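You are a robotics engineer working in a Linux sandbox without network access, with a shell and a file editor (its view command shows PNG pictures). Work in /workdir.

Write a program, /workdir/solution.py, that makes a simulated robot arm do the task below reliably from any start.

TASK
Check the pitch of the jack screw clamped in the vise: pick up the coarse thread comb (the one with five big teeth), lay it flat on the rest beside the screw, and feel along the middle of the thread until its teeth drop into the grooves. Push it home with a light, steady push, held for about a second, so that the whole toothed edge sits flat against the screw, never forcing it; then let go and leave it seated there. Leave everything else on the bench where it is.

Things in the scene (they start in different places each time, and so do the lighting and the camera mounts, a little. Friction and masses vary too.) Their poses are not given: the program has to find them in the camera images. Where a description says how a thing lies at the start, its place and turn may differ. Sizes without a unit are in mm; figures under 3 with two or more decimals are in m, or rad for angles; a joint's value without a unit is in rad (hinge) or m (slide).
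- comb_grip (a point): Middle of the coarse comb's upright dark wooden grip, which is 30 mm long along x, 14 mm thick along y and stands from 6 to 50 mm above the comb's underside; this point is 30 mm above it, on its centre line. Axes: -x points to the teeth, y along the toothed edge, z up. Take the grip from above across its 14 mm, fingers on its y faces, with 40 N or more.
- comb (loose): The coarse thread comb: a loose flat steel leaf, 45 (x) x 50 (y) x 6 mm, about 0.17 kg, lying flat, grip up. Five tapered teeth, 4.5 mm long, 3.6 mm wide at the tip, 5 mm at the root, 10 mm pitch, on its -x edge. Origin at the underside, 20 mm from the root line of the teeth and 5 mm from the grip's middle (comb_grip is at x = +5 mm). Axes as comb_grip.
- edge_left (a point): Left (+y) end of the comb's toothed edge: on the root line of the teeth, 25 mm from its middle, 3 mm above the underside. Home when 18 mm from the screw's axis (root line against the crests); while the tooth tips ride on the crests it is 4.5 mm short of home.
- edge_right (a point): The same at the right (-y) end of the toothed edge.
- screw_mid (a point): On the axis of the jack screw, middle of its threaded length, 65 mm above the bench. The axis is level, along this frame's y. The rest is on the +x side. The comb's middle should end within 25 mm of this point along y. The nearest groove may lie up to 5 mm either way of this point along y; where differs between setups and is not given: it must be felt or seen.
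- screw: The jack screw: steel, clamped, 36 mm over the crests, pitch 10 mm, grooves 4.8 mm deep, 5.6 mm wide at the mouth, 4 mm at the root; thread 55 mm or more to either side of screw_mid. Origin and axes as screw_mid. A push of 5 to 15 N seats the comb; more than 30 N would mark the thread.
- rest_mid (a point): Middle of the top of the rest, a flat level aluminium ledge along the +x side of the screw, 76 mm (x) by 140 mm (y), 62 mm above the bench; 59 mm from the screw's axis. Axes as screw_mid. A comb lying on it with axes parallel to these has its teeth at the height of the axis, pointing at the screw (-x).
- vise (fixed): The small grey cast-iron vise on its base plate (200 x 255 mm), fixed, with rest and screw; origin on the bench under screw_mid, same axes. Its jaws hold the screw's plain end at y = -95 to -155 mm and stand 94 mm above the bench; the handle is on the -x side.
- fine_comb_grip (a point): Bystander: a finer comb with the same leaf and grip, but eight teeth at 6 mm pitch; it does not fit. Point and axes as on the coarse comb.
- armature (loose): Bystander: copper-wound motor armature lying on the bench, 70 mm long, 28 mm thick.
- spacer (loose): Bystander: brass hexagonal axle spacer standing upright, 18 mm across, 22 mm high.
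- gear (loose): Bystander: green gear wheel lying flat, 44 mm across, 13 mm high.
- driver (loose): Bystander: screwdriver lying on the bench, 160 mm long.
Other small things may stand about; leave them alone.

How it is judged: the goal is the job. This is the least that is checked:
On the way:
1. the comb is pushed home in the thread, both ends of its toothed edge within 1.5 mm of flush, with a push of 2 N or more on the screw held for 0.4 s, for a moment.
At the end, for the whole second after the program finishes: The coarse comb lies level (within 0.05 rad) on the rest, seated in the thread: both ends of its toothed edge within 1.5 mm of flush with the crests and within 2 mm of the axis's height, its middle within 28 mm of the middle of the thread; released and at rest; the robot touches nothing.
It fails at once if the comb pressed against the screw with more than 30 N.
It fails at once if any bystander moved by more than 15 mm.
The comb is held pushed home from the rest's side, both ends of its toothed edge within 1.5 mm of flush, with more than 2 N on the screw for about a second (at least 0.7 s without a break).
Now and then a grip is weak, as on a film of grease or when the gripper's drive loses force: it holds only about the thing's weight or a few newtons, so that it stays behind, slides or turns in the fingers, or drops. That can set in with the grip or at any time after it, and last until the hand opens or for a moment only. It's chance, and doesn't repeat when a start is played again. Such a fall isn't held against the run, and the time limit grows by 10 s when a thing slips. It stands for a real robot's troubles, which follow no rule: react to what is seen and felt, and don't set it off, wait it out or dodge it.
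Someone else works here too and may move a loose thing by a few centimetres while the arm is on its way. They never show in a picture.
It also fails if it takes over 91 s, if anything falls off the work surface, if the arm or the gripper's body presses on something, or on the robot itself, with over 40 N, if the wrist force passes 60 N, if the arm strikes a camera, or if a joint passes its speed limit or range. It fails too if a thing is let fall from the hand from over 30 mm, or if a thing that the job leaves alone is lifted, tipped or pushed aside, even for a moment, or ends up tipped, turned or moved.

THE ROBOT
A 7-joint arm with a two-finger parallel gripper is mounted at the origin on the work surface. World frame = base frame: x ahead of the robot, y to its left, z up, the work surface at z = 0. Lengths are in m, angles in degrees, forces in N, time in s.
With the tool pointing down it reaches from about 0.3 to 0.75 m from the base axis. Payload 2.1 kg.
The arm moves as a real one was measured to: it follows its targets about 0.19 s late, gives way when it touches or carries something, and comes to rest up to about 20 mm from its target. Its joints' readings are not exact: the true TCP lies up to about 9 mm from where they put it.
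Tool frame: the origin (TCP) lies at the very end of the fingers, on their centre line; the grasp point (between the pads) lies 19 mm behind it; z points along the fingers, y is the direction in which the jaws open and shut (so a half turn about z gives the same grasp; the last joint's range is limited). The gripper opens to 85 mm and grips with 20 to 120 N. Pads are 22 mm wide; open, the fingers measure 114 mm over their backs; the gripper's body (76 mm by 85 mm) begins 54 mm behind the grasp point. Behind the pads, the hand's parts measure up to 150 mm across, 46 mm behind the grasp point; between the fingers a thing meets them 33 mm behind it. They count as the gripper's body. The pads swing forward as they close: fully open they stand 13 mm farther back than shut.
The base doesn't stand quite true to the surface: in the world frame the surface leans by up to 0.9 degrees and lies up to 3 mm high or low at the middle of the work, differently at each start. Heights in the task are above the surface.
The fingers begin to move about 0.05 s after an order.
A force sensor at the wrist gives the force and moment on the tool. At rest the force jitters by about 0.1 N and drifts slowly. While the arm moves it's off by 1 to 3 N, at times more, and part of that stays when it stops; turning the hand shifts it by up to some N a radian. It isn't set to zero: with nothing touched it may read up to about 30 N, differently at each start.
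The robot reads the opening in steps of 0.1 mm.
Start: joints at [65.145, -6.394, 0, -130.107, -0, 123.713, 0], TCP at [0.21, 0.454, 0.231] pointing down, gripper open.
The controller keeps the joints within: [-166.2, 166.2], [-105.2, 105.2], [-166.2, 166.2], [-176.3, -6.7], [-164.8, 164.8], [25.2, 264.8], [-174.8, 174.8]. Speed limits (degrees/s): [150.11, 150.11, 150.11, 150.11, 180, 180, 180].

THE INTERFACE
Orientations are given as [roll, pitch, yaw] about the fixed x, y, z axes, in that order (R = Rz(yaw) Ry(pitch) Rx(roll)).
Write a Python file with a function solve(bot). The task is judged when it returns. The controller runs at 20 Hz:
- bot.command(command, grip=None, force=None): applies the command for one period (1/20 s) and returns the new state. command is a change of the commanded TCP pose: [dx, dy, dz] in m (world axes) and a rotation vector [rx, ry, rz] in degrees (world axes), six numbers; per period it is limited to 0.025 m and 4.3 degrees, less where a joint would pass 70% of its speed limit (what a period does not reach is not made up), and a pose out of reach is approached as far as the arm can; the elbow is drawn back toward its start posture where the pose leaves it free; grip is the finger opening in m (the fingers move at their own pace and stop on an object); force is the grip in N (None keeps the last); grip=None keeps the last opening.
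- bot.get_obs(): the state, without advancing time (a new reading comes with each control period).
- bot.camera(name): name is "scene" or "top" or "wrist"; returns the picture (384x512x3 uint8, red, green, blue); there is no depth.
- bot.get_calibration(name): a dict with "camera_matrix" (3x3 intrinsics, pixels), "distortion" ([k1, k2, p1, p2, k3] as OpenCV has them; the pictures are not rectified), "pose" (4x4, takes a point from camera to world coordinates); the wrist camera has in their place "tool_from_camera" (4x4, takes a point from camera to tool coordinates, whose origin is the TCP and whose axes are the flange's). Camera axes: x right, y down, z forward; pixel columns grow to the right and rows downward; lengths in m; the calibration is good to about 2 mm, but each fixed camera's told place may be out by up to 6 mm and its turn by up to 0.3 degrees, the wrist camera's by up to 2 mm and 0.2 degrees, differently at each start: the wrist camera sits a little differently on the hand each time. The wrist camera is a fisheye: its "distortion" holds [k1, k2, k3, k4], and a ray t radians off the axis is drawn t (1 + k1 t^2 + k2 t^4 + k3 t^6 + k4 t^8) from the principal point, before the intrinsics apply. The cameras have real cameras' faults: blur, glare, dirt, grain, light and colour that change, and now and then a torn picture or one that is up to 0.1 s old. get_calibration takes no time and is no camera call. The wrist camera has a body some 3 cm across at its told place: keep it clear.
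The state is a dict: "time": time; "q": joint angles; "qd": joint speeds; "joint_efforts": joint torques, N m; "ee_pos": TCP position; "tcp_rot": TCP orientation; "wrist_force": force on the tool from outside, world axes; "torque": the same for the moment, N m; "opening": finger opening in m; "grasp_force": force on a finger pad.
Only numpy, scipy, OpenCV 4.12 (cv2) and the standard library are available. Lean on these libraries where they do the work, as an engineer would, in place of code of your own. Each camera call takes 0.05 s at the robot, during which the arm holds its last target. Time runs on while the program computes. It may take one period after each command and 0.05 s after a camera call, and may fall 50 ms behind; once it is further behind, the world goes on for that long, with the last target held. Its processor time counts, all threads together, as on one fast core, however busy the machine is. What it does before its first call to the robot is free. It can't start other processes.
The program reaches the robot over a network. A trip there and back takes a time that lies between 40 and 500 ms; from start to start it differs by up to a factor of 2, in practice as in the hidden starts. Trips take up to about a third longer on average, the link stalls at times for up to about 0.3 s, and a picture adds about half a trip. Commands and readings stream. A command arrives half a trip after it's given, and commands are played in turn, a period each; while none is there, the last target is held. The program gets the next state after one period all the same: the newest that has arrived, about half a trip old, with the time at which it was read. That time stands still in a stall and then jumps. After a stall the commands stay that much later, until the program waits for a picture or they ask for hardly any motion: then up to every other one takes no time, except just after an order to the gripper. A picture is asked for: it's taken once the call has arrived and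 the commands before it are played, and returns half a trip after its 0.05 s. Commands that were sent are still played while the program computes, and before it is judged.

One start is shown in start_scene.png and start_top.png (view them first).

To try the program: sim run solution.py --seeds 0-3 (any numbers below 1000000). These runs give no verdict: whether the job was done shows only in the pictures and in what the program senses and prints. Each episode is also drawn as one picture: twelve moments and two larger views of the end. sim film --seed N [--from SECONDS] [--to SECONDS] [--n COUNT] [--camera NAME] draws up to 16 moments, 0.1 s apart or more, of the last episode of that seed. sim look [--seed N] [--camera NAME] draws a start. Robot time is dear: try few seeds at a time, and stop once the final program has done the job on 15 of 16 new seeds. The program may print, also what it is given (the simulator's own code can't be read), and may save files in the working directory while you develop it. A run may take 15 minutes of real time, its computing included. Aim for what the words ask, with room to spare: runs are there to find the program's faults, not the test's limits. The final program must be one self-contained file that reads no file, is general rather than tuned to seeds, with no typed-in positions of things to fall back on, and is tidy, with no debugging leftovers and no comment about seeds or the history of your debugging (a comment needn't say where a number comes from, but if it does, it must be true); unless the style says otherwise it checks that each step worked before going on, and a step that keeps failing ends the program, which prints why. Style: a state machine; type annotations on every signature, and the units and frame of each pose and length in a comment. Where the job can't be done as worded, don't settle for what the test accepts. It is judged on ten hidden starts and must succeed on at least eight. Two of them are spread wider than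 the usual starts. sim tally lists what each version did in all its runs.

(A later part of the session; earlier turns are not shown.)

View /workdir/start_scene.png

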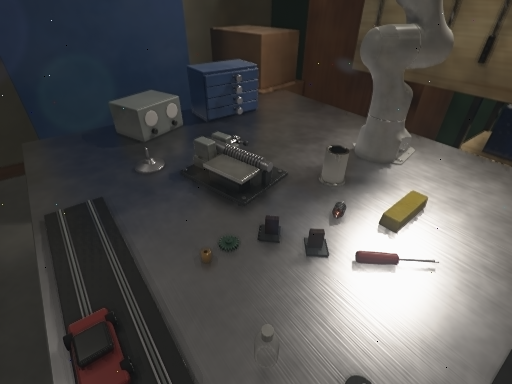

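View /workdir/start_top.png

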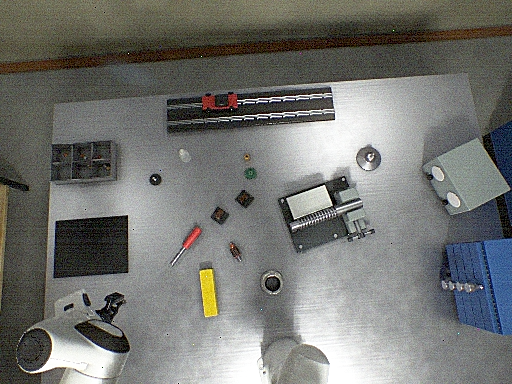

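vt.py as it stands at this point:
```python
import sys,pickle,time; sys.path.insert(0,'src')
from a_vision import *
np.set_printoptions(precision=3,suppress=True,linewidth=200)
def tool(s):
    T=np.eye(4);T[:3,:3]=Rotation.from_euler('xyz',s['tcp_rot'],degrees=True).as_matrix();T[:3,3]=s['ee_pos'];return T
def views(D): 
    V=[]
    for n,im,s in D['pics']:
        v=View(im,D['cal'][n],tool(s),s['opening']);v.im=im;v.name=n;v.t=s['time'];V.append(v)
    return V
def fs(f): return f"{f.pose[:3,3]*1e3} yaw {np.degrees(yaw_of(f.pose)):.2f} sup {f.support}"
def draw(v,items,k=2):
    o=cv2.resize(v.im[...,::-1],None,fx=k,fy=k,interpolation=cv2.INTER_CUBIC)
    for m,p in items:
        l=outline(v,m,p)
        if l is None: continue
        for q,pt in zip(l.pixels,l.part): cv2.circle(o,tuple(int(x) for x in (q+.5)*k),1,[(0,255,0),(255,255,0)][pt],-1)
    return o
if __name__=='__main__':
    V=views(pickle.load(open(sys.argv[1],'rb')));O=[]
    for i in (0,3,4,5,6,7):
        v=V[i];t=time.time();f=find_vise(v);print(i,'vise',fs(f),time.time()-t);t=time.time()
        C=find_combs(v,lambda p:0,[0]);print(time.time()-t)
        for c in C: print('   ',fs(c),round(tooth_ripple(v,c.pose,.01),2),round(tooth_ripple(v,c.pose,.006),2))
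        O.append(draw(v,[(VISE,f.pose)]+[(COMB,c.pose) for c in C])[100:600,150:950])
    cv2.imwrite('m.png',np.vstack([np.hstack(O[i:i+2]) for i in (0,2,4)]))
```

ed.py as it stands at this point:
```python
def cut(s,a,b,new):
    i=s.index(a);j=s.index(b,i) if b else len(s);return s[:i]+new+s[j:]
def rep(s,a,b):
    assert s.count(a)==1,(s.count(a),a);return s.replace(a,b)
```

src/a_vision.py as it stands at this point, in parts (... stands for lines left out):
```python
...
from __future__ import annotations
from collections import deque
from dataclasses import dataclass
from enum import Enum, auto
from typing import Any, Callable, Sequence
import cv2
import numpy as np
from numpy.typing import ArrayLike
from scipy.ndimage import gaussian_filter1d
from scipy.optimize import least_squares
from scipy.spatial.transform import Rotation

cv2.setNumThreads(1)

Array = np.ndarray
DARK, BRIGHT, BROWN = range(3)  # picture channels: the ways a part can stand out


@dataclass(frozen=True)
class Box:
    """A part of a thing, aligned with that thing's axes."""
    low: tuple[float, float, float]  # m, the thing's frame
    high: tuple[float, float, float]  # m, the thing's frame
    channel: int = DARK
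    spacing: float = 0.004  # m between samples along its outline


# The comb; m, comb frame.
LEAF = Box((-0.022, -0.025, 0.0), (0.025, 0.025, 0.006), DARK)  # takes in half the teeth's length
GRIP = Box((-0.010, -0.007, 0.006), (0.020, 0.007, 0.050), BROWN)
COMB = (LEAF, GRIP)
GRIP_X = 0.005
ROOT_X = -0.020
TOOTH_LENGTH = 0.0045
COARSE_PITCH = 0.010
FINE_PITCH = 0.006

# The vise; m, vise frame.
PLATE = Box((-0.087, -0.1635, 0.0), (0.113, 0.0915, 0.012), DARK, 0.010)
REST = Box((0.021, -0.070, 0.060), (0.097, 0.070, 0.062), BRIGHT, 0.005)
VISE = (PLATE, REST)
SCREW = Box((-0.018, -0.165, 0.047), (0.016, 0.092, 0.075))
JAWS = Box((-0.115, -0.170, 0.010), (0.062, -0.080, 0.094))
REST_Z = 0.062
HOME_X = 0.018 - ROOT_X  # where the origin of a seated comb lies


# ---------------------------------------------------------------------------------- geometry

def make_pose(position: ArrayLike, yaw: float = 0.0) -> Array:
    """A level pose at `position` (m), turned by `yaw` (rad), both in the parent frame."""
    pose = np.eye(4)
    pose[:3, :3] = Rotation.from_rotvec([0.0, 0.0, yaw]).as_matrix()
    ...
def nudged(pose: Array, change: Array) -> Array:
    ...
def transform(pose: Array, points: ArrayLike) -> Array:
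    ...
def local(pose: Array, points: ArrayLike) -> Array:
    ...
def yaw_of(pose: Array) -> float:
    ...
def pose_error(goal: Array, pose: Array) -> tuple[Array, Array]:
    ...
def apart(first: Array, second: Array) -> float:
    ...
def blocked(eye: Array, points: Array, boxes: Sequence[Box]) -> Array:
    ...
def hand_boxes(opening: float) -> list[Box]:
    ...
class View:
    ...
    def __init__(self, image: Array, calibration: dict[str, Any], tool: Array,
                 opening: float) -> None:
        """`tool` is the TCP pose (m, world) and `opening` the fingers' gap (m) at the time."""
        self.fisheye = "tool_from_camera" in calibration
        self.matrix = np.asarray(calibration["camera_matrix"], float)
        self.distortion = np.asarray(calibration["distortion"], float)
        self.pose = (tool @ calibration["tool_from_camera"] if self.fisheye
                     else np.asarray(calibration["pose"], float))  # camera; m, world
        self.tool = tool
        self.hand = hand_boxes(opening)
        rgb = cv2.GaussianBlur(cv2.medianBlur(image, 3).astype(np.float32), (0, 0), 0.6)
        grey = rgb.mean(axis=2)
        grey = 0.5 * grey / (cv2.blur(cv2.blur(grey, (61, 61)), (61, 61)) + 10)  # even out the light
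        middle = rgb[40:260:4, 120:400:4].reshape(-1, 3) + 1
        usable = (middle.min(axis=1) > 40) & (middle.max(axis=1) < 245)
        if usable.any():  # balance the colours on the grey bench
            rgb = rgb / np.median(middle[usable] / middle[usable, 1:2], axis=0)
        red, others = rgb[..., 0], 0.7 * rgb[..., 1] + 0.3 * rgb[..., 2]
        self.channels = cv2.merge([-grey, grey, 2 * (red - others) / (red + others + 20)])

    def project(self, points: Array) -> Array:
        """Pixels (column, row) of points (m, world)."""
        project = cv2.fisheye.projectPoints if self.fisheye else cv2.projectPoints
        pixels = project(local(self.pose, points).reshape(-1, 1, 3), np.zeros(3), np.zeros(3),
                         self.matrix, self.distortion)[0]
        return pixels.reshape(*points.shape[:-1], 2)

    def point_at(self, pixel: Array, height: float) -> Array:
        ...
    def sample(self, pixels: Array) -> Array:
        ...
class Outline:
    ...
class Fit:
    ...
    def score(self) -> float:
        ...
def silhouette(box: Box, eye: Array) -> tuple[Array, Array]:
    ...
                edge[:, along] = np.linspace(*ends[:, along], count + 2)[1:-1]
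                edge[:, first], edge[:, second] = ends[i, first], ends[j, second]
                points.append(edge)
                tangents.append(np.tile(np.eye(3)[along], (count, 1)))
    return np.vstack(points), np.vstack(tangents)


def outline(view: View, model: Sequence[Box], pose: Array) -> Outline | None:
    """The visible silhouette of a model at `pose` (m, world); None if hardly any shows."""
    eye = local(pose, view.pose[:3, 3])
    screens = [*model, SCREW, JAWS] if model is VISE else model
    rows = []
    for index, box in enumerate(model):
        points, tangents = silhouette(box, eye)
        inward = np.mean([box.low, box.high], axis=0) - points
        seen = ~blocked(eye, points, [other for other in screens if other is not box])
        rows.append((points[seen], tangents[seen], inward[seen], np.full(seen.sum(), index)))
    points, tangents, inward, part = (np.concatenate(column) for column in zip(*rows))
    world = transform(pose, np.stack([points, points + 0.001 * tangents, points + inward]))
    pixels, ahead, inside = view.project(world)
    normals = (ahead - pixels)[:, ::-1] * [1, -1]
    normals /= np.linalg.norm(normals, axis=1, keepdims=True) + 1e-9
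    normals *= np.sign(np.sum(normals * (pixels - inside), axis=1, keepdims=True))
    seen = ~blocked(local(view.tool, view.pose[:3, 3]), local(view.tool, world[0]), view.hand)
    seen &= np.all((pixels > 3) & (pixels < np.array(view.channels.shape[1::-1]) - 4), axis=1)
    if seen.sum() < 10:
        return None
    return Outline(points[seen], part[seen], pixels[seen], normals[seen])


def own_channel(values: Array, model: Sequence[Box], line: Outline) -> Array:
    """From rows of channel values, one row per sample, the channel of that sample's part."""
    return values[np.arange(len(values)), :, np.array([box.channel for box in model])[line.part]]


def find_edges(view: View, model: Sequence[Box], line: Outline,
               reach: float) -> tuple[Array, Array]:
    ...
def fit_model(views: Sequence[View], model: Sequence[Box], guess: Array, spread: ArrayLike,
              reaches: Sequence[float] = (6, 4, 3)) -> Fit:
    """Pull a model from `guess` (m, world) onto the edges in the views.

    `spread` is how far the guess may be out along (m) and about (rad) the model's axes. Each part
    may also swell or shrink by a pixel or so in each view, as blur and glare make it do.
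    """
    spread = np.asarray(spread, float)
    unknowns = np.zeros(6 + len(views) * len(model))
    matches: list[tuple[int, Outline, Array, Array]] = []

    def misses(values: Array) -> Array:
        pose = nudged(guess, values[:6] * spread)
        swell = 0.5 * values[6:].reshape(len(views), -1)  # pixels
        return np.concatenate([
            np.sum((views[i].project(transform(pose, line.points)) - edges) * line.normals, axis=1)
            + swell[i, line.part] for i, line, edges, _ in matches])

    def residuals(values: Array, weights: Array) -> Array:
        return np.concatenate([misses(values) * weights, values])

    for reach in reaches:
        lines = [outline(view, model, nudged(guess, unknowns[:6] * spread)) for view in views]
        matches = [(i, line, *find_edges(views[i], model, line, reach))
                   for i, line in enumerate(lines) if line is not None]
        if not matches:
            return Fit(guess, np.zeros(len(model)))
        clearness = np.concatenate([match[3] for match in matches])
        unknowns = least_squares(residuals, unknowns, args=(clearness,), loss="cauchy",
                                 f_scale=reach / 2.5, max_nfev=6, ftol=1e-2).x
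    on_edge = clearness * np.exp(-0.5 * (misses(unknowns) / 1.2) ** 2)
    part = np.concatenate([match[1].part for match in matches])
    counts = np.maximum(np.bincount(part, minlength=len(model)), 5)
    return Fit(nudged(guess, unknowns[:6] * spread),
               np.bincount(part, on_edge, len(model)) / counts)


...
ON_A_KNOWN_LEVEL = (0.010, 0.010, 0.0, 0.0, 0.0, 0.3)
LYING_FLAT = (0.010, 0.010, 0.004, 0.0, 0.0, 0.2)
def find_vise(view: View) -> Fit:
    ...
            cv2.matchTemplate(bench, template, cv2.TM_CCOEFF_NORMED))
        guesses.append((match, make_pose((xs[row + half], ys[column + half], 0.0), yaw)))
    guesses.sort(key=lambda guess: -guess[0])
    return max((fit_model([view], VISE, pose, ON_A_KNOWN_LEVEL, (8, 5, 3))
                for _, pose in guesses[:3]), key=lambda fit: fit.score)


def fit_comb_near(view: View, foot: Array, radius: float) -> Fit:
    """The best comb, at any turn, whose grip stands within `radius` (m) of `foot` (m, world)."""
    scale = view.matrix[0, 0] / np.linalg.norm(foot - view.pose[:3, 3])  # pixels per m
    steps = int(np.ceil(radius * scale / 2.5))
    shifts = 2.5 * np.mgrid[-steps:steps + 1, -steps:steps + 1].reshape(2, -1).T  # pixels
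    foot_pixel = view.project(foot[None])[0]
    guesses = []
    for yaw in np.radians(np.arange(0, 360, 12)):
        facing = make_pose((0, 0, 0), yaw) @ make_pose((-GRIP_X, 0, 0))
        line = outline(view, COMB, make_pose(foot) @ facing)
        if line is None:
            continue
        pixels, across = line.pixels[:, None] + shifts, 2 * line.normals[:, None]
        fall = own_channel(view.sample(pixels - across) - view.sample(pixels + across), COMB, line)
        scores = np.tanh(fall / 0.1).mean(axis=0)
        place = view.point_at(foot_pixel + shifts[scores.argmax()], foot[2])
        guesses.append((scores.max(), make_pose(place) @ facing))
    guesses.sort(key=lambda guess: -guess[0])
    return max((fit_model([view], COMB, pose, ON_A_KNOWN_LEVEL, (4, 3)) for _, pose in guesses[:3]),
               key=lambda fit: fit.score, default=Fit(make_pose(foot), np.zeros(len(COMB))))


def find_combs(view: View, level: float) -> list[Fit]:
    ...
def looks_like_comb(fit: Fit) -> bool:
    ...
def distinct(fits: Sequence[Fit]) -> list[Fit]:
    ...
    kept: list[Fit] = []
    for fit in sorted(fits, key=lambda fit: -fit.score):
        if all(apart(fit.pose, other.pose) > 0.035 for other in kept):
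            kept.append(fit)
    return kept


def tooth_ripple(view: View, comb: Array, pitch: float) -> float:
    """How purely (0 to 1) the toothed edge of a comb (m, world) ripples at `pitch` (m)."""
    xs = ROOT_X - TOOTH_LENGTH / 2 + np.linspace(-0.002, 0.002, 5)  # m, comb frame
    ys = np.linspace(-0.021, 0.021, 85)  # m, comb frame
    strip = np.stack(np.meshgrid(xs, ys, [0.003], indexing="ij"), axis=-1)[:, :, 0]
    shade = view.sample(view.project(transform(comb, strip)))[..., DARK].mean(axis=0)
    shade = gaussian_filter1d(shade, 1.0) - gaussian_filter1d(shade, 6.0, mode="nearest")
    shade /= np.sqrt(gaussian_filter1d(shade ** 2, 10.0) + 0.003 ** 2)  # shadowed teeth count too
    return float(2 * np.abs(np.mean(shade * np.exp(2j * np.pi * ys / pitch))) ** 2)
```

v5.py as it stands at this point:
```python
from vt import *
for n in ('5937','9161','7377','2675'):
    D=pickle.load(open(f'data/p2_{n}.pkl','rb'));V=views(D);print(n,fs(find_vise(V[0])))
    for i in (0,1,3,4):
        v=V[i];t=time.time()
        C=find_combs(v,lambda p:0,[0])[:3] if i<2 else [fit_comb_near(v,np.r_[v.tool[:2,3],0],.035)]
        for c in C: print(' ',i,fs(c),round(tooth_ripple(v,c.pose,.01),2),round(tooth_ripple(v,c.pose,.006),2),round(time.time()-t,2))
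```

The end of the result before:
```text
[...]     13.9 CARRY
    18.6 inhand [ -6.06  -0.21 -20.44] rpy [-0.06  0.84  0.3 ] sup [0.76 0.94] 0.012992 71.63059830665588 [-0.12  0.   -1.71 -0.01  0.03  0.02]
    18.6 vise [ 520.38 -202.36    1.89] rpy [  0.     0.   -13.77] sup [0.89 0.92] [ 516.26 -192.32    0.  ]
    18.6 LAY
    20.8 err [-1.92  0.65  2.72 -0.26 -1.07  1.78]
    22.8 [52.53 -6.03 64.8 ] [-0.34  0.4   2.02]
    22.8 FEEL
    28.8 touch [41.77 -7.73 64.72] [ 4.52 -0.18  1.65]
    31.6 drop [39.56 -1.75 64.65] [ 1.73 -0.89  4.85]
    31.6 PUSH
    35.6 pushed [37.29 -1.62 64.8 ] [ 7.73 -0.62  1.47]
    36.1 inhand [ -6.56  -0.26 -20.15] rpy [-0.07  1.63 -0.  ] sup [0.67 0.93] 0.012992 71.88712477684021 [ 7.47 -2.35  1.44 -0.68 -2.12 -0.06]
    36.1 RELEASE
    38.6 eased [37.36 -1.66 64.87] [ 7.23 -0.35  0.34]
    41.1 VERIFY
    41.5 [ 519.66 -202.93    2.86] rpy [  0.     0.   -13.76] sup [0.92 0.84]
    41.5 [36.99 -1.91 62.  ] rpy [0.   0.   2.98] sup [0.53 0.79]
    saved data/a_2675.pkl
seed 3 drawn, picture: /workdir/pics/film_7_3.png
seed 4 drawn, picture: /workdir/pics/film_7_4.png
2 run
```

```bash
cd /workdir; cat > tr.py <<'E'
from vt import *
D=pickle.load(open(sys.argv[1],'rb'));yaw=float(sys.argv[2]);t0,t1=map(float,sys.argv[3:5]);k=int(sys.argv[5])
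np.set_printoptions(formatter={'float':lambda x:'%6.2f'%x})
R=Rotation.from_euler('z',yaw,degrees=True).as_matrix();c=np.zeros(6);p0=None
for i,(cm,g,s) in enumerate(D['log']):
    c=c+cm
    if t0<=s['time']<=t1:
        if p0 is None:p0=s['ee_pos'];c0=c;T0=tool(s)
        if i%k==0: print('%5.2f'%s['time'],'c',(c-c0)[:3]@R*1e3,(c-c0)[3:]@R,'m',(s['ee_pos']-p0)@R*1e3,np.degrees(pose_error(tool(s),T0)[1])@R,'F',(s['wrist_force']-F0)@R,(s['torque']-M0)@R,'%.1f %.0f'%(s['opening']*1e3,s['grasp_force']))
    elif p0 is None: F0=s['wrist_force'];M0=s['torque']
E
python3 tr.py data/a_2675.pkl -13.77 20.8 41 6
cat > sheet.py <<'E'
from vt import *
R=[]
for f in sys.argv[1:]:
    D=pickle.load(open(f,'rb'));O=[]
    for n,im,s in D['pics'][2:]:
        o=cv2.resize(im[140:290,215:365,::-1],None,fx=2.6,fy=2.6,interpolation=cv2.INTER_CUBIC);cv2.putText(o,'%s %.1f'%(f[-8:-4],s['time']),(3,14),0,.5,(0,255,255));O.append(o)
    R+=O
while len(R)%4:R.append(R[0]*0)
cv2.imwrite('m.png',np.vstack([np.hstack(R[i:i+4]) for i in range(0,len(R),4)]))
E
python3 sheet.py data/a_*.pkl
```

View /workdir/m.png

View /workdir/pics/film_7_4.png

```text
20.97 c [  0.00   0.00  -0.90] [  0.00  -0.01   0.01] m [  0.05   0.09  -0.01] [  0.01  -0.01   0.07] F [  0.05  -0.01   0.14] [  0.01   0.00   0.01] 13.0 72
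21.26 c [  0.00   0.00  -2.70] [ -0.00  -0.03   0.01] m [  0.07   0.23  -0.09] [  0.02  -0.01   0.17] F [ -0.24   0.12   0.13] [  0.02   0.02   0.02] 13.0 72
21.57 c [  0.00   0.00  -4.50] [ -0.02  -0.04  -0.03] m [  0.25   0.13  -0.18] [  0.04  -0.07   0.24] F [ -0.23   0.16   0.25] [  0.02   0.01   0.01] 13.0 72
21.87 c [  0.00   0.00  -6.30] [ -0.03  -0.04  -0.08] m [ -0.27   0.22  -1.19] [  0.05  -0.10   0.31] F [ -0.06   0.27   0.25] [  0.03  -0.00   0.00] 13.0 72
22.14 c [  0.00   0.00  -8.10] [ -0.05  -0.02  -0.16] m [ -0.83   0.24  -2.12] [  0.05  -0.12   0.36] F [  0.23   0.19   0.14] [  0.01   0.02   0.00] 13.0 72
22.45 c [  0.00   0.00  -9.90] [ -0.06   0.01  -0.26] m [ -0.76   0.21  -2.38] [  0.04  -0.18   0.42] F [ -0.06   0.53   1.16] [  0.01   0.06   0.00] 13.0 72
22.74 c [  0.00   0.00 -11.70] [ -0.08   0.06  -0.39] m [ -0.59   0.24  -2.46] [  0.04  -0.23   0.47] F [ -0.21   0.37   2.17] [  0.03   0.10   0.02] 13.0 72
23.07 c [ -1.25   0.00 -12.04] [ -0.09   0.13  -0.52] m [ -0.48   0.17  -2.49] [  0.03  -0.27   0.51] F [ -0.31   0.40   2.98] [  0.02   0.14  -0.01] 13.0 72
23.37 c [ -2.75   0.00 -11.87] [ -0.10   0.20  -0.68] m [ -0.46   0.12  -2.53] [  0.03  -0.28   0.54] F [ -0.62   0.26   3.94] [  0.05   0.17  -0.01] 13.0 72
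23.67 c [ -4.25   0.00 -11.50] [ -0.11   0.28  -0.84] m [ -0.48   0.17  -2.54] [  0.04  -0.28   0.56] F [ -0.55   0.53   4.52] [  0.04   0.15  -0.02] 13.0 72
23.95 c [ -5.75   0.00 -10.99] [ -0.13   0.36  -1.00] m [ -0.53   0.17  -2.60] [  0.06  -0.27   0.57] F [ -0.56   0.67   5.22] [  0.07   0.17  -0.01] 13.0 72
24.27 c [ -7.25   0.00 -10.33] [ -0.15   0.43  -1.17] m [ -0.54   0.15  -2.59] [  0.06  -0.27   0.57] F [ -0.45   0.67   5.58] [  0.09   0.13  -0.01] 13.0 72
24.51 c [ -8.75   0.00  -9.58] [ -0.18   0.50  -1.34] m [ -0.53   0.18  -2.59] [  0.07  -0.27   0.59] F [ -0.19   0.92   5.68] [  0.11   0.05   0.01] 13.0 72
24.86 c [-10.25   0.00  -8.89] [ -0.20   0.58  -1.51] m [ -0.60   0.14  -2.60] [  0.07  -0.31   0.59] F [  0.66   0.64   4.92] [  0.12  -0.17   0.01] 13.0 72
25.17 c [-11.75   0.00  -8.37] [ -0.22   0.68  -1.68] m [ -1.28  -0.19  -2.60] [  0.02  -0.30   0.49] F [  0.88   0.54   4.45] [  0.05  -0.25   0.03] 13.0 72
25.46 c [-13.25   0.00  -7.96] [ -0.22   0.75  -1.80] m [ -2.80  -0.77  -2.61] [ -0.03  -0.21   0.33] F [  0.95   0.29   3.89] [ -0.00  -0.25   0.01] 13.0 72
25.77 c [-14.75   0.00  -7.65] [ -0.21   0.79  -1.85] m [ -4.35  -1.19  -2.59] [ -0.06  -0.13   0.17] F [  0.89   0.13   3.92] [ -0.01  -0.27   0.02] 13.0 72
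25.98 c [-16.25   0.00  -7.35] [ -0.18   0.81  -1.86] m [ -5.47  -1.36  -2.55] [ -0.06  -0.07   0.10] F [  0.92   0.25   3.95] [ -0.04  -0.28   0.01] 13.0 72
26.36 c [-17.75   0.00  -7.08] [ -0.16   0.79  -1.85] m [ -7.60  -1.59  -2.52] [ -0.04   0.03   0.04] F [  0.66   0.08   3.35] [ -0.05  -0.27   0.01] 13.0 72
26.63 c [-19.25   0.00  -6.90] [ -0.15   0.75  -1.82] m [ -9.08  -1.65  -2.49] [ -0.02   0.05   0.02] F [  0.81   0.04   3.37] [ -0.07  -0.26   0.01] 13.0 72
26.97 c [-20.75   0.00  -6.73] [ -0.15   0.71  -1.79] m [-10.89  -1.68  -2.49] [ -0.01   0.05  -0.01] F [  0.79   0.13   3.13] [ -0.07  -0.29   0.01] 13.0 72
27.26 c [-22.25   0.00  -6.60] [ -0.15   0.70  -1.75] m [-11.06  -1.64  -2.55] [ -0.01  -0.16  -0.01] F [  1.68   0.15   3.06] [ -0.06  -0.49  -0.01] 13.0 72
27.55 c [-23.75   0.00  -6.50] [ -0.14   0.76  -1.70] m [-11.16  -1.60  -2.57] [ -0.01  -0.34  -0.02] F [  2.54   0.07   2.87] [ -0.07  -0.64   0.01] 13.0 72
27.87 c [-25.25   0.00  -6.46] [ -0.14   0.88  -1.66] m [-11.23  -1.60  -2.54] [ -0.02  -0.48  -0.03] F [  3.22  -0.10   2.57] [ -0.06  -0.84  -0.01] 13.0 72
28.13 c [-26.75   0.00  -6.52] [ -0.13   1.04  -1.61] m [-11.33  -1.56  -2.55] [ -0.02  -0.55  -0.02] F [  3.76  -0.16   2.07] [ -0.06  -0.98  -0.01] 13.0 72
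28.43 c [-26.90   0.00  -6.65] [ -0.12   1.23  -1.57] m [-11.38  -1.56  -2.50] [ -0.03  -0.60  -0.02] F [  4.41  -0.24   1.96] [ -0.06  -1.18  -0.02] 13.0 72
28.75 c [-26.91   0.00  -6.84] [ -0.11   1.42  -1.53] m [-11.41  -1.56  -2.50] [ -0.03  -0.61   0.00] F [  4.65  -0.25   1.78] [ -0.06  -1.25  -0.04] 13.0 72
29.07 c [-26.91   1.20  -7.05] [ -0.10   1.62  -1.50] m [-11.39  -1.53  -2.48] [ -0.04  -0.61   0.03] F [  4.62  -0.27   1.64] [ -0.07  -1.24  -0.03] 13.0 72
29.37 c [-26.90   2.40  -7.28] [ -0.08   1.81  -1.48] m [-11.40  -1.49  -2.49] [ -0.08  -0.60   0.09] F [  4.77  -0.65   1.49] [ -0.16  -1.27  -0.05] 13.0 72
29.66 c [-26.87   3.60  -7.58] [ -0.05   2.00  -1.48] m [-11.38  -1.36  -2.49] [ -0.12  -0.59   0.17] F [  4.62  -1.05   0.83] [ -0.27  -1.30  -0.03] 13.0 72
29.96 c [-26.85   4.80  -8.02] [ -0.00   2.19  -1.52] m [-11.37  -1.24  -2.51] [ -0.15  -0.59   0.23] F [  4.82  -1.39   0.48] [ -0.38  -1.35  -0.04] 13.0 72
30.27 c [-26.82   6.00  -8.53] [  0.05   2.38  -1.57] m [-11.26  -0.18  -2.53] [ -0.12  -0.59   0.27] F [  4.34  -0.68   1.29] [ -0.24  -1.09  -0.05] 13.0 72
30.54 c [-27.03   7.20  -8.73] [  0.09   2.57  -1.63] m [-11.19   0.74  -2.58] [ -0.10  -0.59   0.26] F [  2.98  -0.84   2.44] [ -0.35  -0.78  -0.00] 13.0 72
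30.85 c [-27.43   8.40  -8.72] [  0.12   2.76  -1.68] m [-11.20   1.34  -2.62] [ -0.09  -0.57   0.22] F [  2.69  -0.89   3.17] [ -0.37  -0.69  -0.02] 13.0 72
31.14 c [-27.85   9.60  -8.56] [  0.15   2.93  -1.72] m [-11.22   2.00  -2.65] [ -0.08  -0.55   0.17] F [  2.98  -1.20   3.73] [ -0.44  -0.78  -0.01] 13.0 72
31.45 c [-28.20  10.80  -8.26] [  0.18   3.11  -1.74] m [-11.29   2.79  -2.69] [ -0.06  -0.52   0.14] F [  3.18  -1.35   4.23] [ -0.46  -0.86  -0.00] 13.0 72
31.77 c [-29.28  11.29  -7.79] [  0.18   3.16  -1.75] m [-14.24   4.81  -2.64] [  0.05   0.11   0.18] F [  1.64  -0.99   4.69] [ -0.37  -0.48   0.04] 13.0 72
32.05 c [-31.05  11.00  -7.32] [  0.16   3.09  -1.78] m [-14.53   4.78  -2.63] [  0.04   0.17   0.18] F [  1.73  -1.65   4.50] [ -0.51  -0.51   0.07] 13.0 72
32.36 c [-32.83  10.63  -6.91] [  0.15   3.00  -1.81] m [-14.62   4.78  -2.57] [  0.04   0.19   0.18] F [  1.75  -1.66   3.87] [ -0.52  -0.52   0.07] 13.0 72
32.64 c [-34.57  10.21  -6.63] [  0.14   2.91  -1.84] m [-15.27   4.75  -2.57] [  0.01   0.22   0.17] F [  3.20  -2.34   2.62] [ -0.68  -0.97   0.03] 13.0 72
32.94 c [-35.95   9.66  -6.63] [  0.13   2.80  -1.86] m [-15.35   4.73  -2.58] [  0.01   0.23   0.13] F [  4.17  -2.59   2.09] [ -0.72  -1.24   0.03] 13.0 72
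33.25 c [-37.04   9.11  -6.81] [  0.13   2.70  -1.86] m [-15.44   4.64  -2.56] [  0.01   0.23   0.09] F [  5.70  -2.29   1.35] [ -0.65  -1.61  -0.00] 13.0 72
33.54 c [-37.81   8.62  -7.17] [  0.13   2.59  -1.86] m [-15.55   4.63  -2.59] [  0.01   0.24   0.07] F [  6.62  -1.97   0.80] [ -0.56  -1.92  -0.05] 13.0 72
33.84 c [-38.37   8.18  -7.61] [  0.13   2.49  -1.85] m [-15.60   4.58  -2.58] [ -0.00   0.17   0.07] F [  7.12  -1.57   0.76] [ -0.44  -2.02  -0.04] 13.0 72
34.16 c [-38.61   8.00  -7.82] [  0.13   2.45  -1.84] m [-15.68   4.59  -2.51] [ -0.02  -0.01   0.07] F [  7.37  -1.30   0.88] [ -0.36  -2.08  -0.04] 13.0 72
34.46 c [-39.02   7.72  -8.21] [  0.14   2.45  -1.83] m [-15.72   4.58  -2.49] [ -0.04  -0.10   0.07] F [  7.34  -1.06   1.02] [ -0.28  -2.08  -0.05] 13.0 72
34.76 c [-39.42   7.48  -8.57] [  0.15   2.47  -1.82] m [-15.74   4.58  -2.45] [ -0.05  -0.19   0.07] F [  7.54  -0.97   1.17] [ -0.23  -2.14  -0.06] 13.0 72
35.02 c [-39.79   7.28  -8.92] [  0.17   2.53  -1.80] m [-15.77   4.60  -2.45] [ -0.05  -0.23   0.07] F [  7.72  -0.90   1.36] [ -0.21  -2.16  -0.06] 13.0 72
35.37 c [-40.12   7.09  -9.21] [  0.19   2.59  -1.79] m [-15.79   4.54  -2.46] [ -0.06  -0.24   0.06] F [  7.65  -0.83   1.43] [ -0.18  -2.20  -0.06] 13.0 72
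36.08 c [-40.10   6.94  -9.46] [  0.21   2.66  -1.78] m [-15.82   4.57  -2.48] [ -0.05  -0.24   0.06] F [  8.04  -0.60   1.55] [ -0.11  -2.27  -0.06] 13.0 72
36.40 c [-38.33   6.83  -9.71] [  0.23   2.72  -1.76] m [-15.83   4.55  -2.49] [ -0.05  -0.24   0.06] F [  8.13  -0.53   1.59] [ -0.10  -2.28  -0.08] 13.0 72
36.72 c [-36.55   6.73  -9.96] [  0.25   2.78  -1.75] m [-15.82   4.57  -2.48] [ -0.05  -0.24   0.07] F [  7.99  -0.49   1.46] [ -0.11  -2.28  -0.07] 13.0 72
37.01 c [-34.77   6.64 -10.22] [  0.27   2.85  -1.74] m [-15.82   4.55  -2.48] [ -0.05  -0.24   0.06] F [  8.08  -0.56   1.34] [ -0.12  -2.28  -0.07] 13.0 72
37.27 c [-33.00   6.54 -10.49] [  0.29   2.91  -1.72] m [-15.81   4.55  -2.48] [ -0.05  -0.24   0.06] F [  7.99  -0.47   1.58] [ -0.13  -2.27  -0.06] 13.0 72
37.59 c [-31.83   6.47 -10.66] [  0.30   2.96  -1.71] m [-15.80   4.54  -2.45] [ -0.05  -0.24   0.06] F [  8.02  -0.43   1.43] [ -0.11  -2.28  -0.08] 13.0 72
37.90 c [-30.05   6.38 -10.93] [  0.32   3.02  -1.70] m [-15.81   4.55  -2.47] [ -0.05  -0.24   0.06] F [  7.90  -0.49   1.37] [ -0.13  -2.27  -0.07] 13.0 72
38.22 c [-28.31   6.29 -11.24] [  0.34   3.08  -1.69] m [-15.77   4.53  -2.43] [ -0.06  -0.25   0.06] F [  7.74  -0.47   1.00] [ -0.11  -2.17  -0.06] 13.0 72
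38.51 c [-26.64   6.21 -11.66] [  0.36   3.15  -1.67] m [-15.73   4.55  -2.40] [ -0.05  -0.25   0.06] F [  7.22  -0.45   0.50] [ -0.10  -2.08  -0.07] 13.0 72
38.82 c [-26.37   6.19 -11.74] [  0.36   3.16  -1.67] m [-15.63   4.52  -2.39] [ -0.06  -0.26   0.06] F [  6.06  -0.39   0.88] [ -0.05  -1.76  -0.05] 13.0 72
39.10 c [-26.37   6.19 -11.74] [  0.36   3.16  -1.67] m [-19.57   4.99  -4.32] [  0.05   0.57   0.06] F [  0.52   0.06   1.54] [  0.02   0.03   0.00] 27.6 0
39.38 c [-26.37   6.19 -11.74] [  0.36   3.16  -1.67] m [-21.99   5.32  -6.28] [  0.12   1.08   0.06] F [  0.02   0.07   1.60] [  0.02  -0.03   0.01] 52.0 0
39.72 c [-26.37   6.19  -2.68] [  0.36   3.16  -1.67] m [-22.03   5.34  -6.30] [  0.12   1.09   0.06] F [  0.24  -0.12   1.65] [  0.02  -0.05   0.01] 52.0 0
40.01 c [-26.37   6.19  21.59] [  0.36   3.16  -1.67] m [-22.25   5.34  -6.36] [  0.12   1.14   0.06] F [  0.15   0.02   1.90] [  0.05  -0.03  -0.00] 52.0 0
40.19 c [-26.37   6.19  42.73] [  0.36   3.16  -1.67] m [-22.91   5.43  -4.29] [  0.15   1.36   0.06] F [ -0.01   0.09   0.96] [  0.02  -0.03   0.00] 52.0 0
40.62 c [-26.37   6.19  46.26] [  0.36   3.16  -1.67] m [-21.53   5.56  30.04] [  0.20   1.31   0.07] F [  0.41   0.15   1.63] [  0.02  -0.03   0.01] 52.0 0
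40.86 c [-26.37   6.19  46.26] [  0.36   3.16  -1.67] m [-22.07   5.71  43.48] [  0.22   1.25   0.08] F [  0.20  -0.11   1.90] [  0.01  -0.04   0.01] 52.0 0
```

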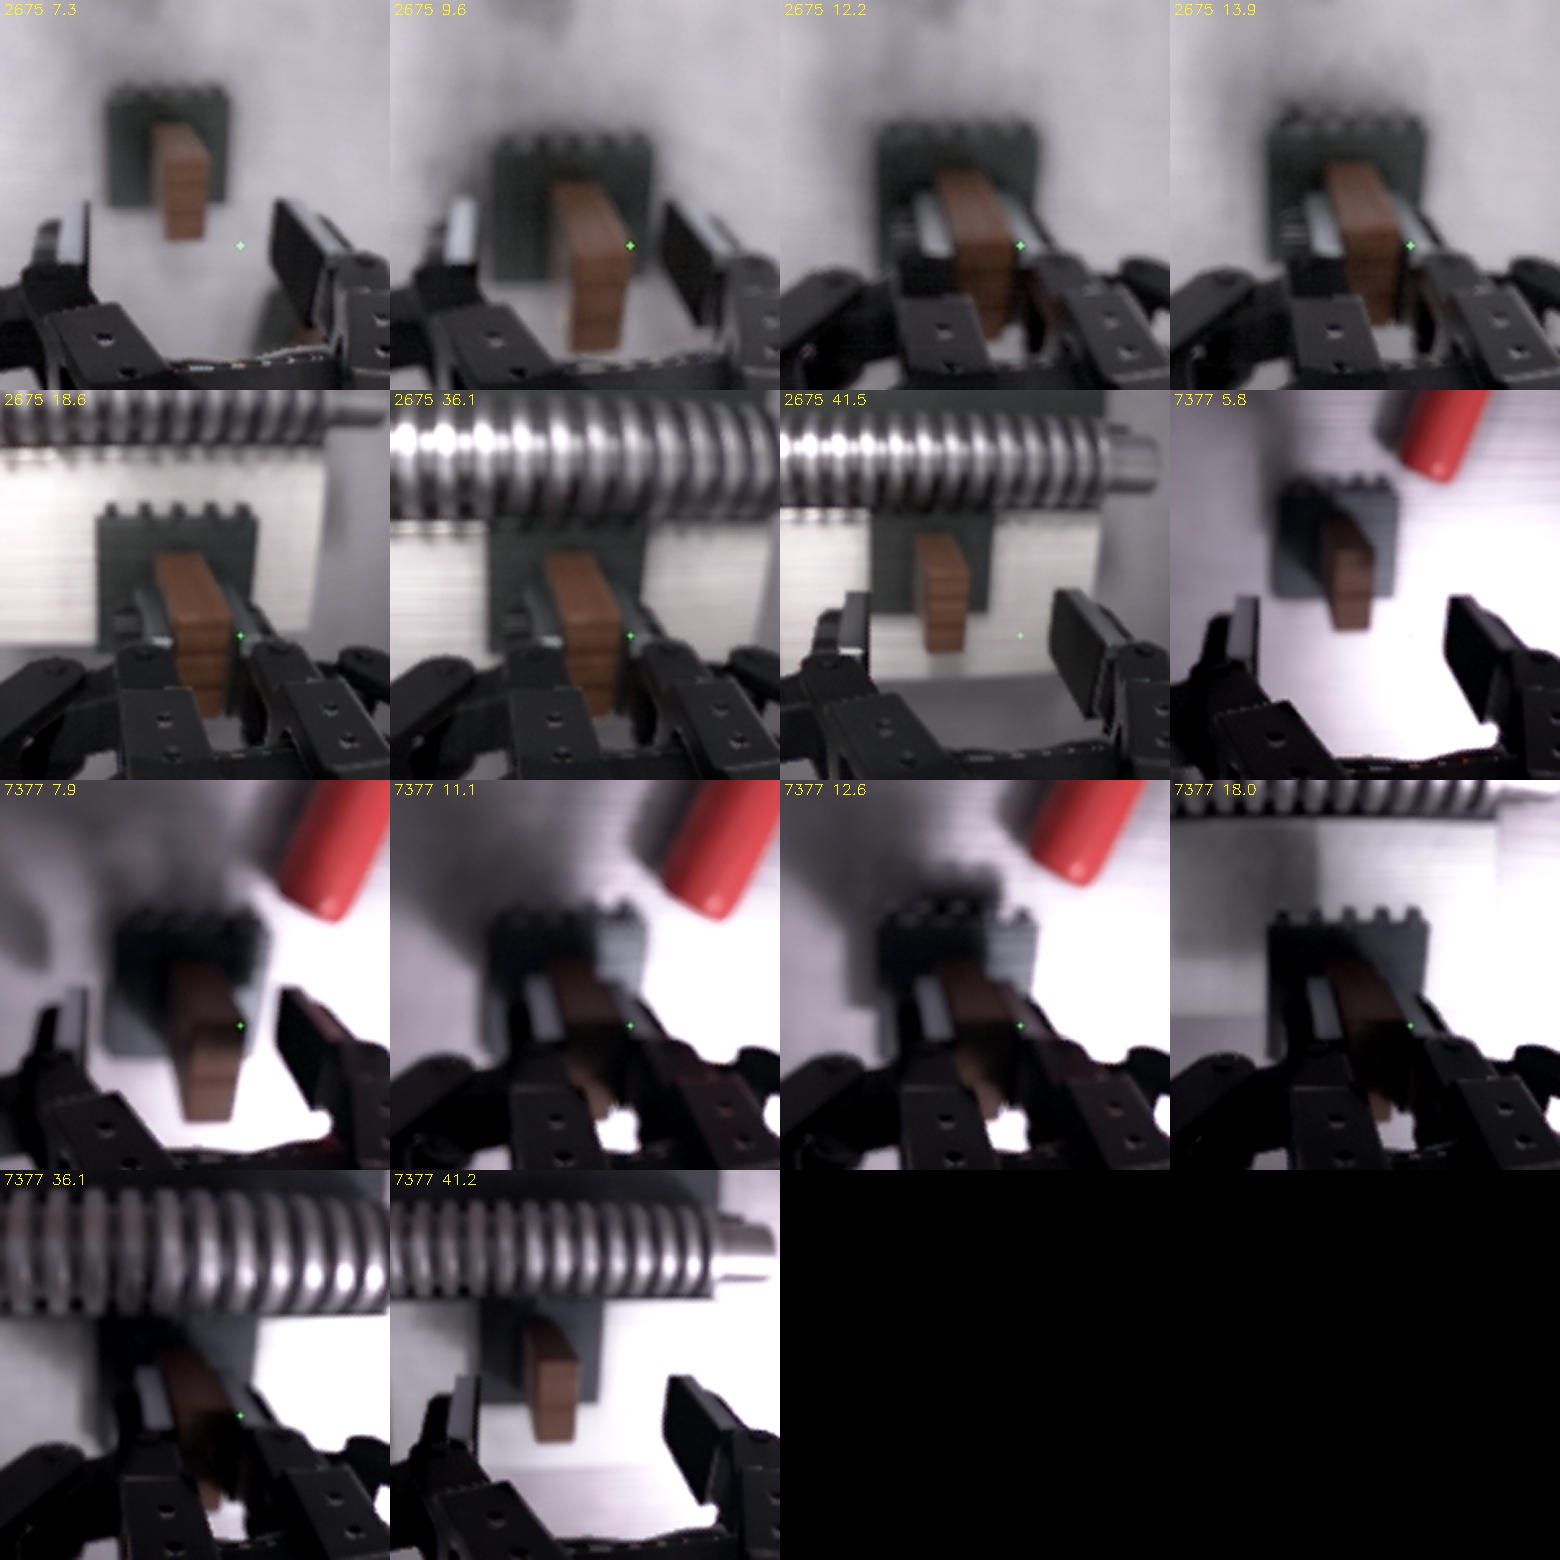

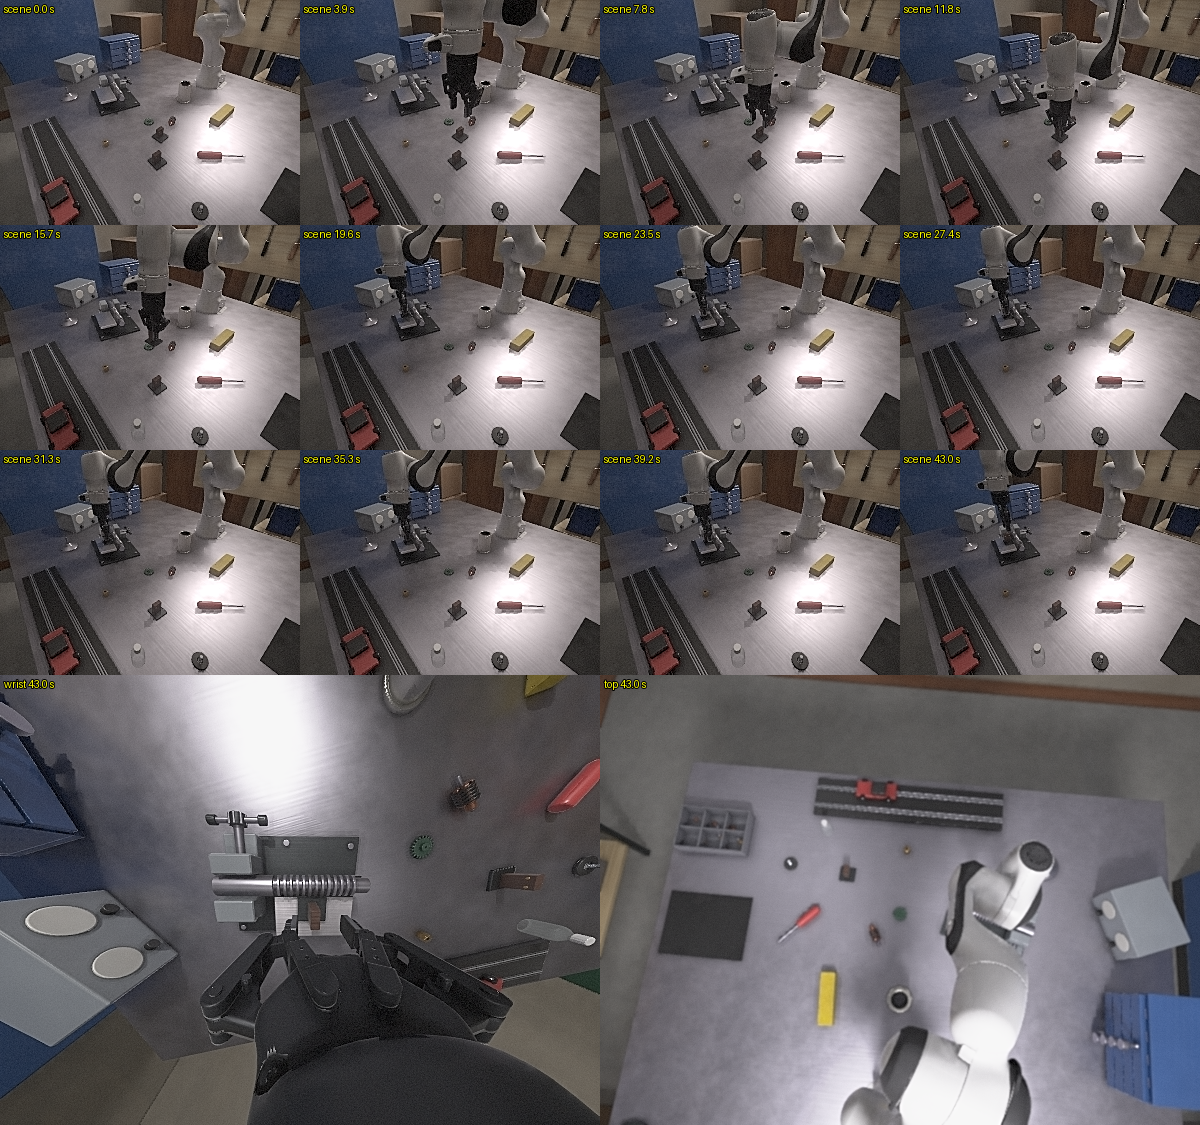

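```bash
cd /workdir; python3 - <<'E'
from ed import *
s=open('src/a_vision.py').read()
s=cut(s,"# The comb; m, comb frame.","# -----",'''@dataclass(frozen=True)
class Model:
    """A thing's shape: the parts whose outlines are fitted, and screens that only hide them."""
    parts: tuple[Box, ...]
    screens: tuple[Box, ...] = ()


# The comb; m, comb frame.
LEAF = Box((-0.022, -0.025, 0.0), (0.025, 0.025, 0.006), DARK)  # takes in half the teeth's length
GRIP = Box((-0.010, -0.007, 0.006), (0.020, 0.007, 0.050), BROWN)
COMB = Model((LEAF, GRIP))
COMB_AT_SCREW = Model((LEAF, GRIP), (Box((-0.040, -0.040, 0.0), (-0.019, 0.040, 0.010)),))
GRIP_X = 0.005
ROOT_X = -0.020
TOOTH_LENGTH = 0.0045
COARSE_PITCH = 0.010
FINE_PITCH = 0.006

# The vise; m, vise frame.
PLATE = Box((-0.087, -0.1635, 0.0), (0.113, 0.0915, 0.012), DARK, 0.010)
REST = Box((0.021, -0.070, 0.060), (0.097, 0.070, 0.062), BRIGHT, 0.005)
SCREW = Box((-0.018, -0.165, 0.047), (0.016, 0.092, 0.075))
JAWS = Box((-0.115, -0.170, 0.010), (0.062, -0.080, 0.094))
VISE = Model((PLATE, REST), (SCREW, JAWS))
REST_Z = REST.high[2]
HOME_X = 0.018 - ROOT_X  # where the origin of a seated comb lies


''')
s=s.replace("model: Sequence[Box]","model: Model").replace("len(model)","len(model.parts)").replace("len(COMB)","len(COMB.parts)").replace("for box in model]","for box in model.parts]").replace("enumerate(model)","enumerate(model.parts)")
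s=rep(s,"    screens = [*model, SCREW, JAWS] if model is VISE else model\n","    screens = model.parts + model.screens\n")
s=rep(s,'''    return values[np.arange(len(values)), :, np.array([box.channel for box in model.parts])[line.part]]''','''    channels = np.array([box.channel for box in model.parts])
    return values[np.arange(len(values)), :, channels[line.part]]''')
s=cut(s,"        red, others =","\n    def project",'''        red, green, blue = np.moveaxis(rgb, 2, 0)
        warmth = red - 0.7 * green - 0.3 * blue
        yellowness = np.maximum(2 * green - red - blue - 10, 0)
        self.channels = cv2.merge([-grey, grey, 2 * (warmth - yellowness) / (red + green + 20)])
''')
s=rep(s,"    foot_pixel =","    shifts = shifts[np.hypot(*shifts.T) <= 2.5 * steps + 1]\n    foot_pixel =")
s=cut(s,"def tooth_ripple",None,'''def coarseness(view: View, comb: Array) -> float:
    """How the toothed edge of a comb (m, world) ripples: +1 purely coarse, -1 purely fine."""
    xs = ROOT_X + np.linspace(-TOOTH_LENGTH - 0.001, 0.001, 7)  # m, comb frame
    ys = np.linspace(-0.021, 0.021, 85)  # m, comb frame
    strip = np.stack(np.meshgrid(xs, ys, [0.003], indexing="ij"), axis=-1)[:, :, 0]
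    shade = view.sample(view.project(transform(comb, strip)))[..., DARK]
    shade = gaussian_filter1d(shade, 1.0) - gaussian_filter1d(shade, 6.0, mode="nearest")
    shade /= np.sqrt(gaussian_filter1d(shade ** 2, 10.0) + 0.003 ** 2)  # shadowed teeth count too
    coarse, fine = (2 * np.abs(np.mean(shade * np.exp(2j * np.pi * ys / pitch), axis=1)).max() ** 2
                    for pitch in (COARSE_PITCH, FINE_PITCH))
    return float(coarse - fine)
''')
s=rep(s,"def fit_comb_near",'''def fit_vise_near(view: View, guess: Array) -> Fit:
    """The vise within some 30 mm of `guess` (m, world)."""
    starts = (-0.016, 0.0, 0.016)  # m, vise frame
    rough = max((fit_model([view], VISE, guess @ make_pose((x, y, 0)), ON_A_KNOWN_LEVEL, (12, 5))
                 for x in starts for y in starts), key=lambda fit: fit.score)
    return fit_model([view], VISE, rough.pose, LYING_FLAT, (4, 3))


def fit_comb_near''')
open('src/a_vision.py','w').write(s)
E
cat > v5.py <<'E'
from vt import *
for n in ('5937','9161','7377','2675'):
    D=pickle.load(open(f'data/p2_{n}.pkl','rb'));V=views(D);print(n)
    for i in (0,1,3,4):
        v=V[i];t=time.time()
        C=find_combs(v,0) if i<2 else [fit_comb_near(v,np.r_[v.tool[:2,3],0],.05)]
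        for c in C: print(' ',i,fs(c),round(coarseness(v,c.pose),2),round(time.time()-t,2))
for n in ('7377','2675'):
    D=pickle.load(open(f'data/a_{n}.pkl','rb'));V=views(D);vs=find_vise(V[0]).pose
    for v in V[2:5]:
        c=fit_comb_near(v,np.r_[v.tool[:2,3],0],.03);print(v.t,fs(c),round(coarseness(v,c.pose),2))
    for v in V[-3:]:
        t=time.time();f=fit_vise_near(v,vs);print(v.t,fs(f),time.time()-t)
        if v is V[-3]: continue
        for dx in (0,.0045):
            c=fit_model([v],COMB_AT_SCREW,f.pose@make_pose((HOME_X+dx,-.003,REST_Z)),ON_A_KNOWN_LEVEL);print('    ',fs(Fit(np.linalg.inv(f.pose)@c.pose,c.support)))
E
OPENBLAS_NUM_THREADS=1 python3 v5.py
```

```text
5937
  0 [657.751 139.625   0.   ] yaw 110.80 sup [0.975 0.969] 0.35 0.33
  0 [473.47  191.567   0.   ] yaw -11.82 sup [0.959 0.957] 0.08 0.33
  0 [404.562 120.508   0.   ] yaw 146.42 sup [0.621 0.692] -0.0 0.33
  1 [670.611 118.063   0.   ] yaw 113.07 sup [0.975 0.938] 0.52 0.28
  1 [486.089 168.554   0.   ] yaw -11.96 sup [0.929 0.899] -0.02 0.28
  3 [669.74  122.228   0.   ] yaw 111.96 sup [0.857 0.823] 0.53 0.11
  4 [481.725 174.094   0.   ] yaw -10.27 sup [0.866 0.809] -0.33 0.12
9161
  1 [509.449 166.359   0.   ] yaw 6.99 sup [0.958 0.94 ] 0.05 0.23
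  1 [679.777 154.56    0.   ] yaw -12.46 sup [0.965 0.881] 0.31 0.23
  3 [507.117 170.166   0.   ] yaw 7.48 sup [0.797 0.403] -0.02 0.13
  4 [693.575 146.872   0.   ] yaw -13.20 sup [0.905 0.686] 0.69 0.13
7377
  0 [614.671 197.118   0.   ] yaw 12.97 sup [0.973 0.826] 0.13 0.32
  0 [515.672 272.383   0.   ] yaw 0.26 sup [0.976 0.792] 0.32 0.32
  0 [247.598  19.029   0.   ] yaw 70.11 sup [0.712 0.808] 0.31 0.32
  1 [619.903 189.439   0.   ] yaw 14.17 sup [0.956 0.837] -0.05 0.3
  1 [507.018 283.528   0.   ] yaw -1.74 sup [0.973 0.779] -0.01 0.3
  3 [618.067 191.68    0.   ] yaw 13.76 sup [0.889 0.65 ] -0.03 0.14
  4 [505.46  289.828   0.   ] yaw 0.30 sup [0.804 0.744] 0.56 0.14
2675
  0 [530.749 143.947   0.   ] yaw 3.75 sup [0.971 0.95 ] 0.09 0.35
  0 [617.464 223.263   0.   ] yaw -1.46 sup [0.959 0.935] 0.07 0.35
  1 [538.758 132.383   0.   ] yaw 5.82 sup [0.962 0.949] 0.82 0.3
  1 [625.786 213.192   0.   ] yaw 0.33 sup [0.948 0.855] 0.02 0.3
  3 [535.467 136.722   0.   ] yaw 6.08 sup [0.911 0.748] 0.85 0.12
  4 [624.567 215.752   0.   ] yaw -0.78 sup [0.95  0.716] -0.45 0.13
5.775 [505.604 289.548   0.   ] yaw 3.93 sup [0.757 0.809] 0.34
7.9417 [504.801 291.007   0.   ] yaw -0.16 sup [0.854 0.546] 0.76
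11.0583 [505.999 290.181   0.   ] yaw 3.41 sup [0.741 0.741] 0.51
17.9917 [ 560.523 -174.804   -0.689] yaw 3.54 sup [0.925 0.722] 0.07413601875305176
36.0667 [ 558.793 -175.092   -0.774] yaw 3.92 sup [0.941 0.499] 0.07071232795715332
     [38.234 -5.052 62.   ] yaw -0.94 sup [0.982 0.693]
     [38.317 -5.12  62.   ] yaw -1.30 sup [0.894 0.71 ]
41.2167 [ 558.721 -176.022    1.391] yaw 3.86 sup [0.884 0.567] 0.07061147689819336
     [37.707 -5.611 62.   ] yaw 1.98 sup [0.907 0.735]
     [37.708 -5.595 62.   ] yaw 1.96 sup [0.911 0.743]
7.2583 [535.2   137.703   0.   ] yaw 5.90 sup [0.906 0.713] 0.52
9.5833 [534.604 139.089   0.   ] yaw 6.73 sup [0.792 0.611] 0.9
12.2333 [535.355 138.203   0.   ] yaw 7.90 sup [0.956 0.747] 0.86
18.55 [ 520.367 -202.33     1.965] yaw -13.77 sup [0.891 0.924] 0.07326960563659668
36.0667 [ 519.391 -201.594    1.979] yaw -13.82 sup [0.941 0.68 ] 0.06874704360961914
     [38.273 -2.322 62.   ] yaw 0.60 sup [0.969 0.92 ]
     [38.279 -2.364 62.   ] yaw 0.50 sup [0.977 0.913]
41.55 [ 519.723 -202.977    2.771] yaw -13.78 sup [0.92  0.837] 0.0699913501739502
     [37.204 -1.815 62.   ] yaw 3.23 sup [0.666 0.794]
     [37.212 -1.822 62.   ] yaw 3.26 sup [0.661 0.797]
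```

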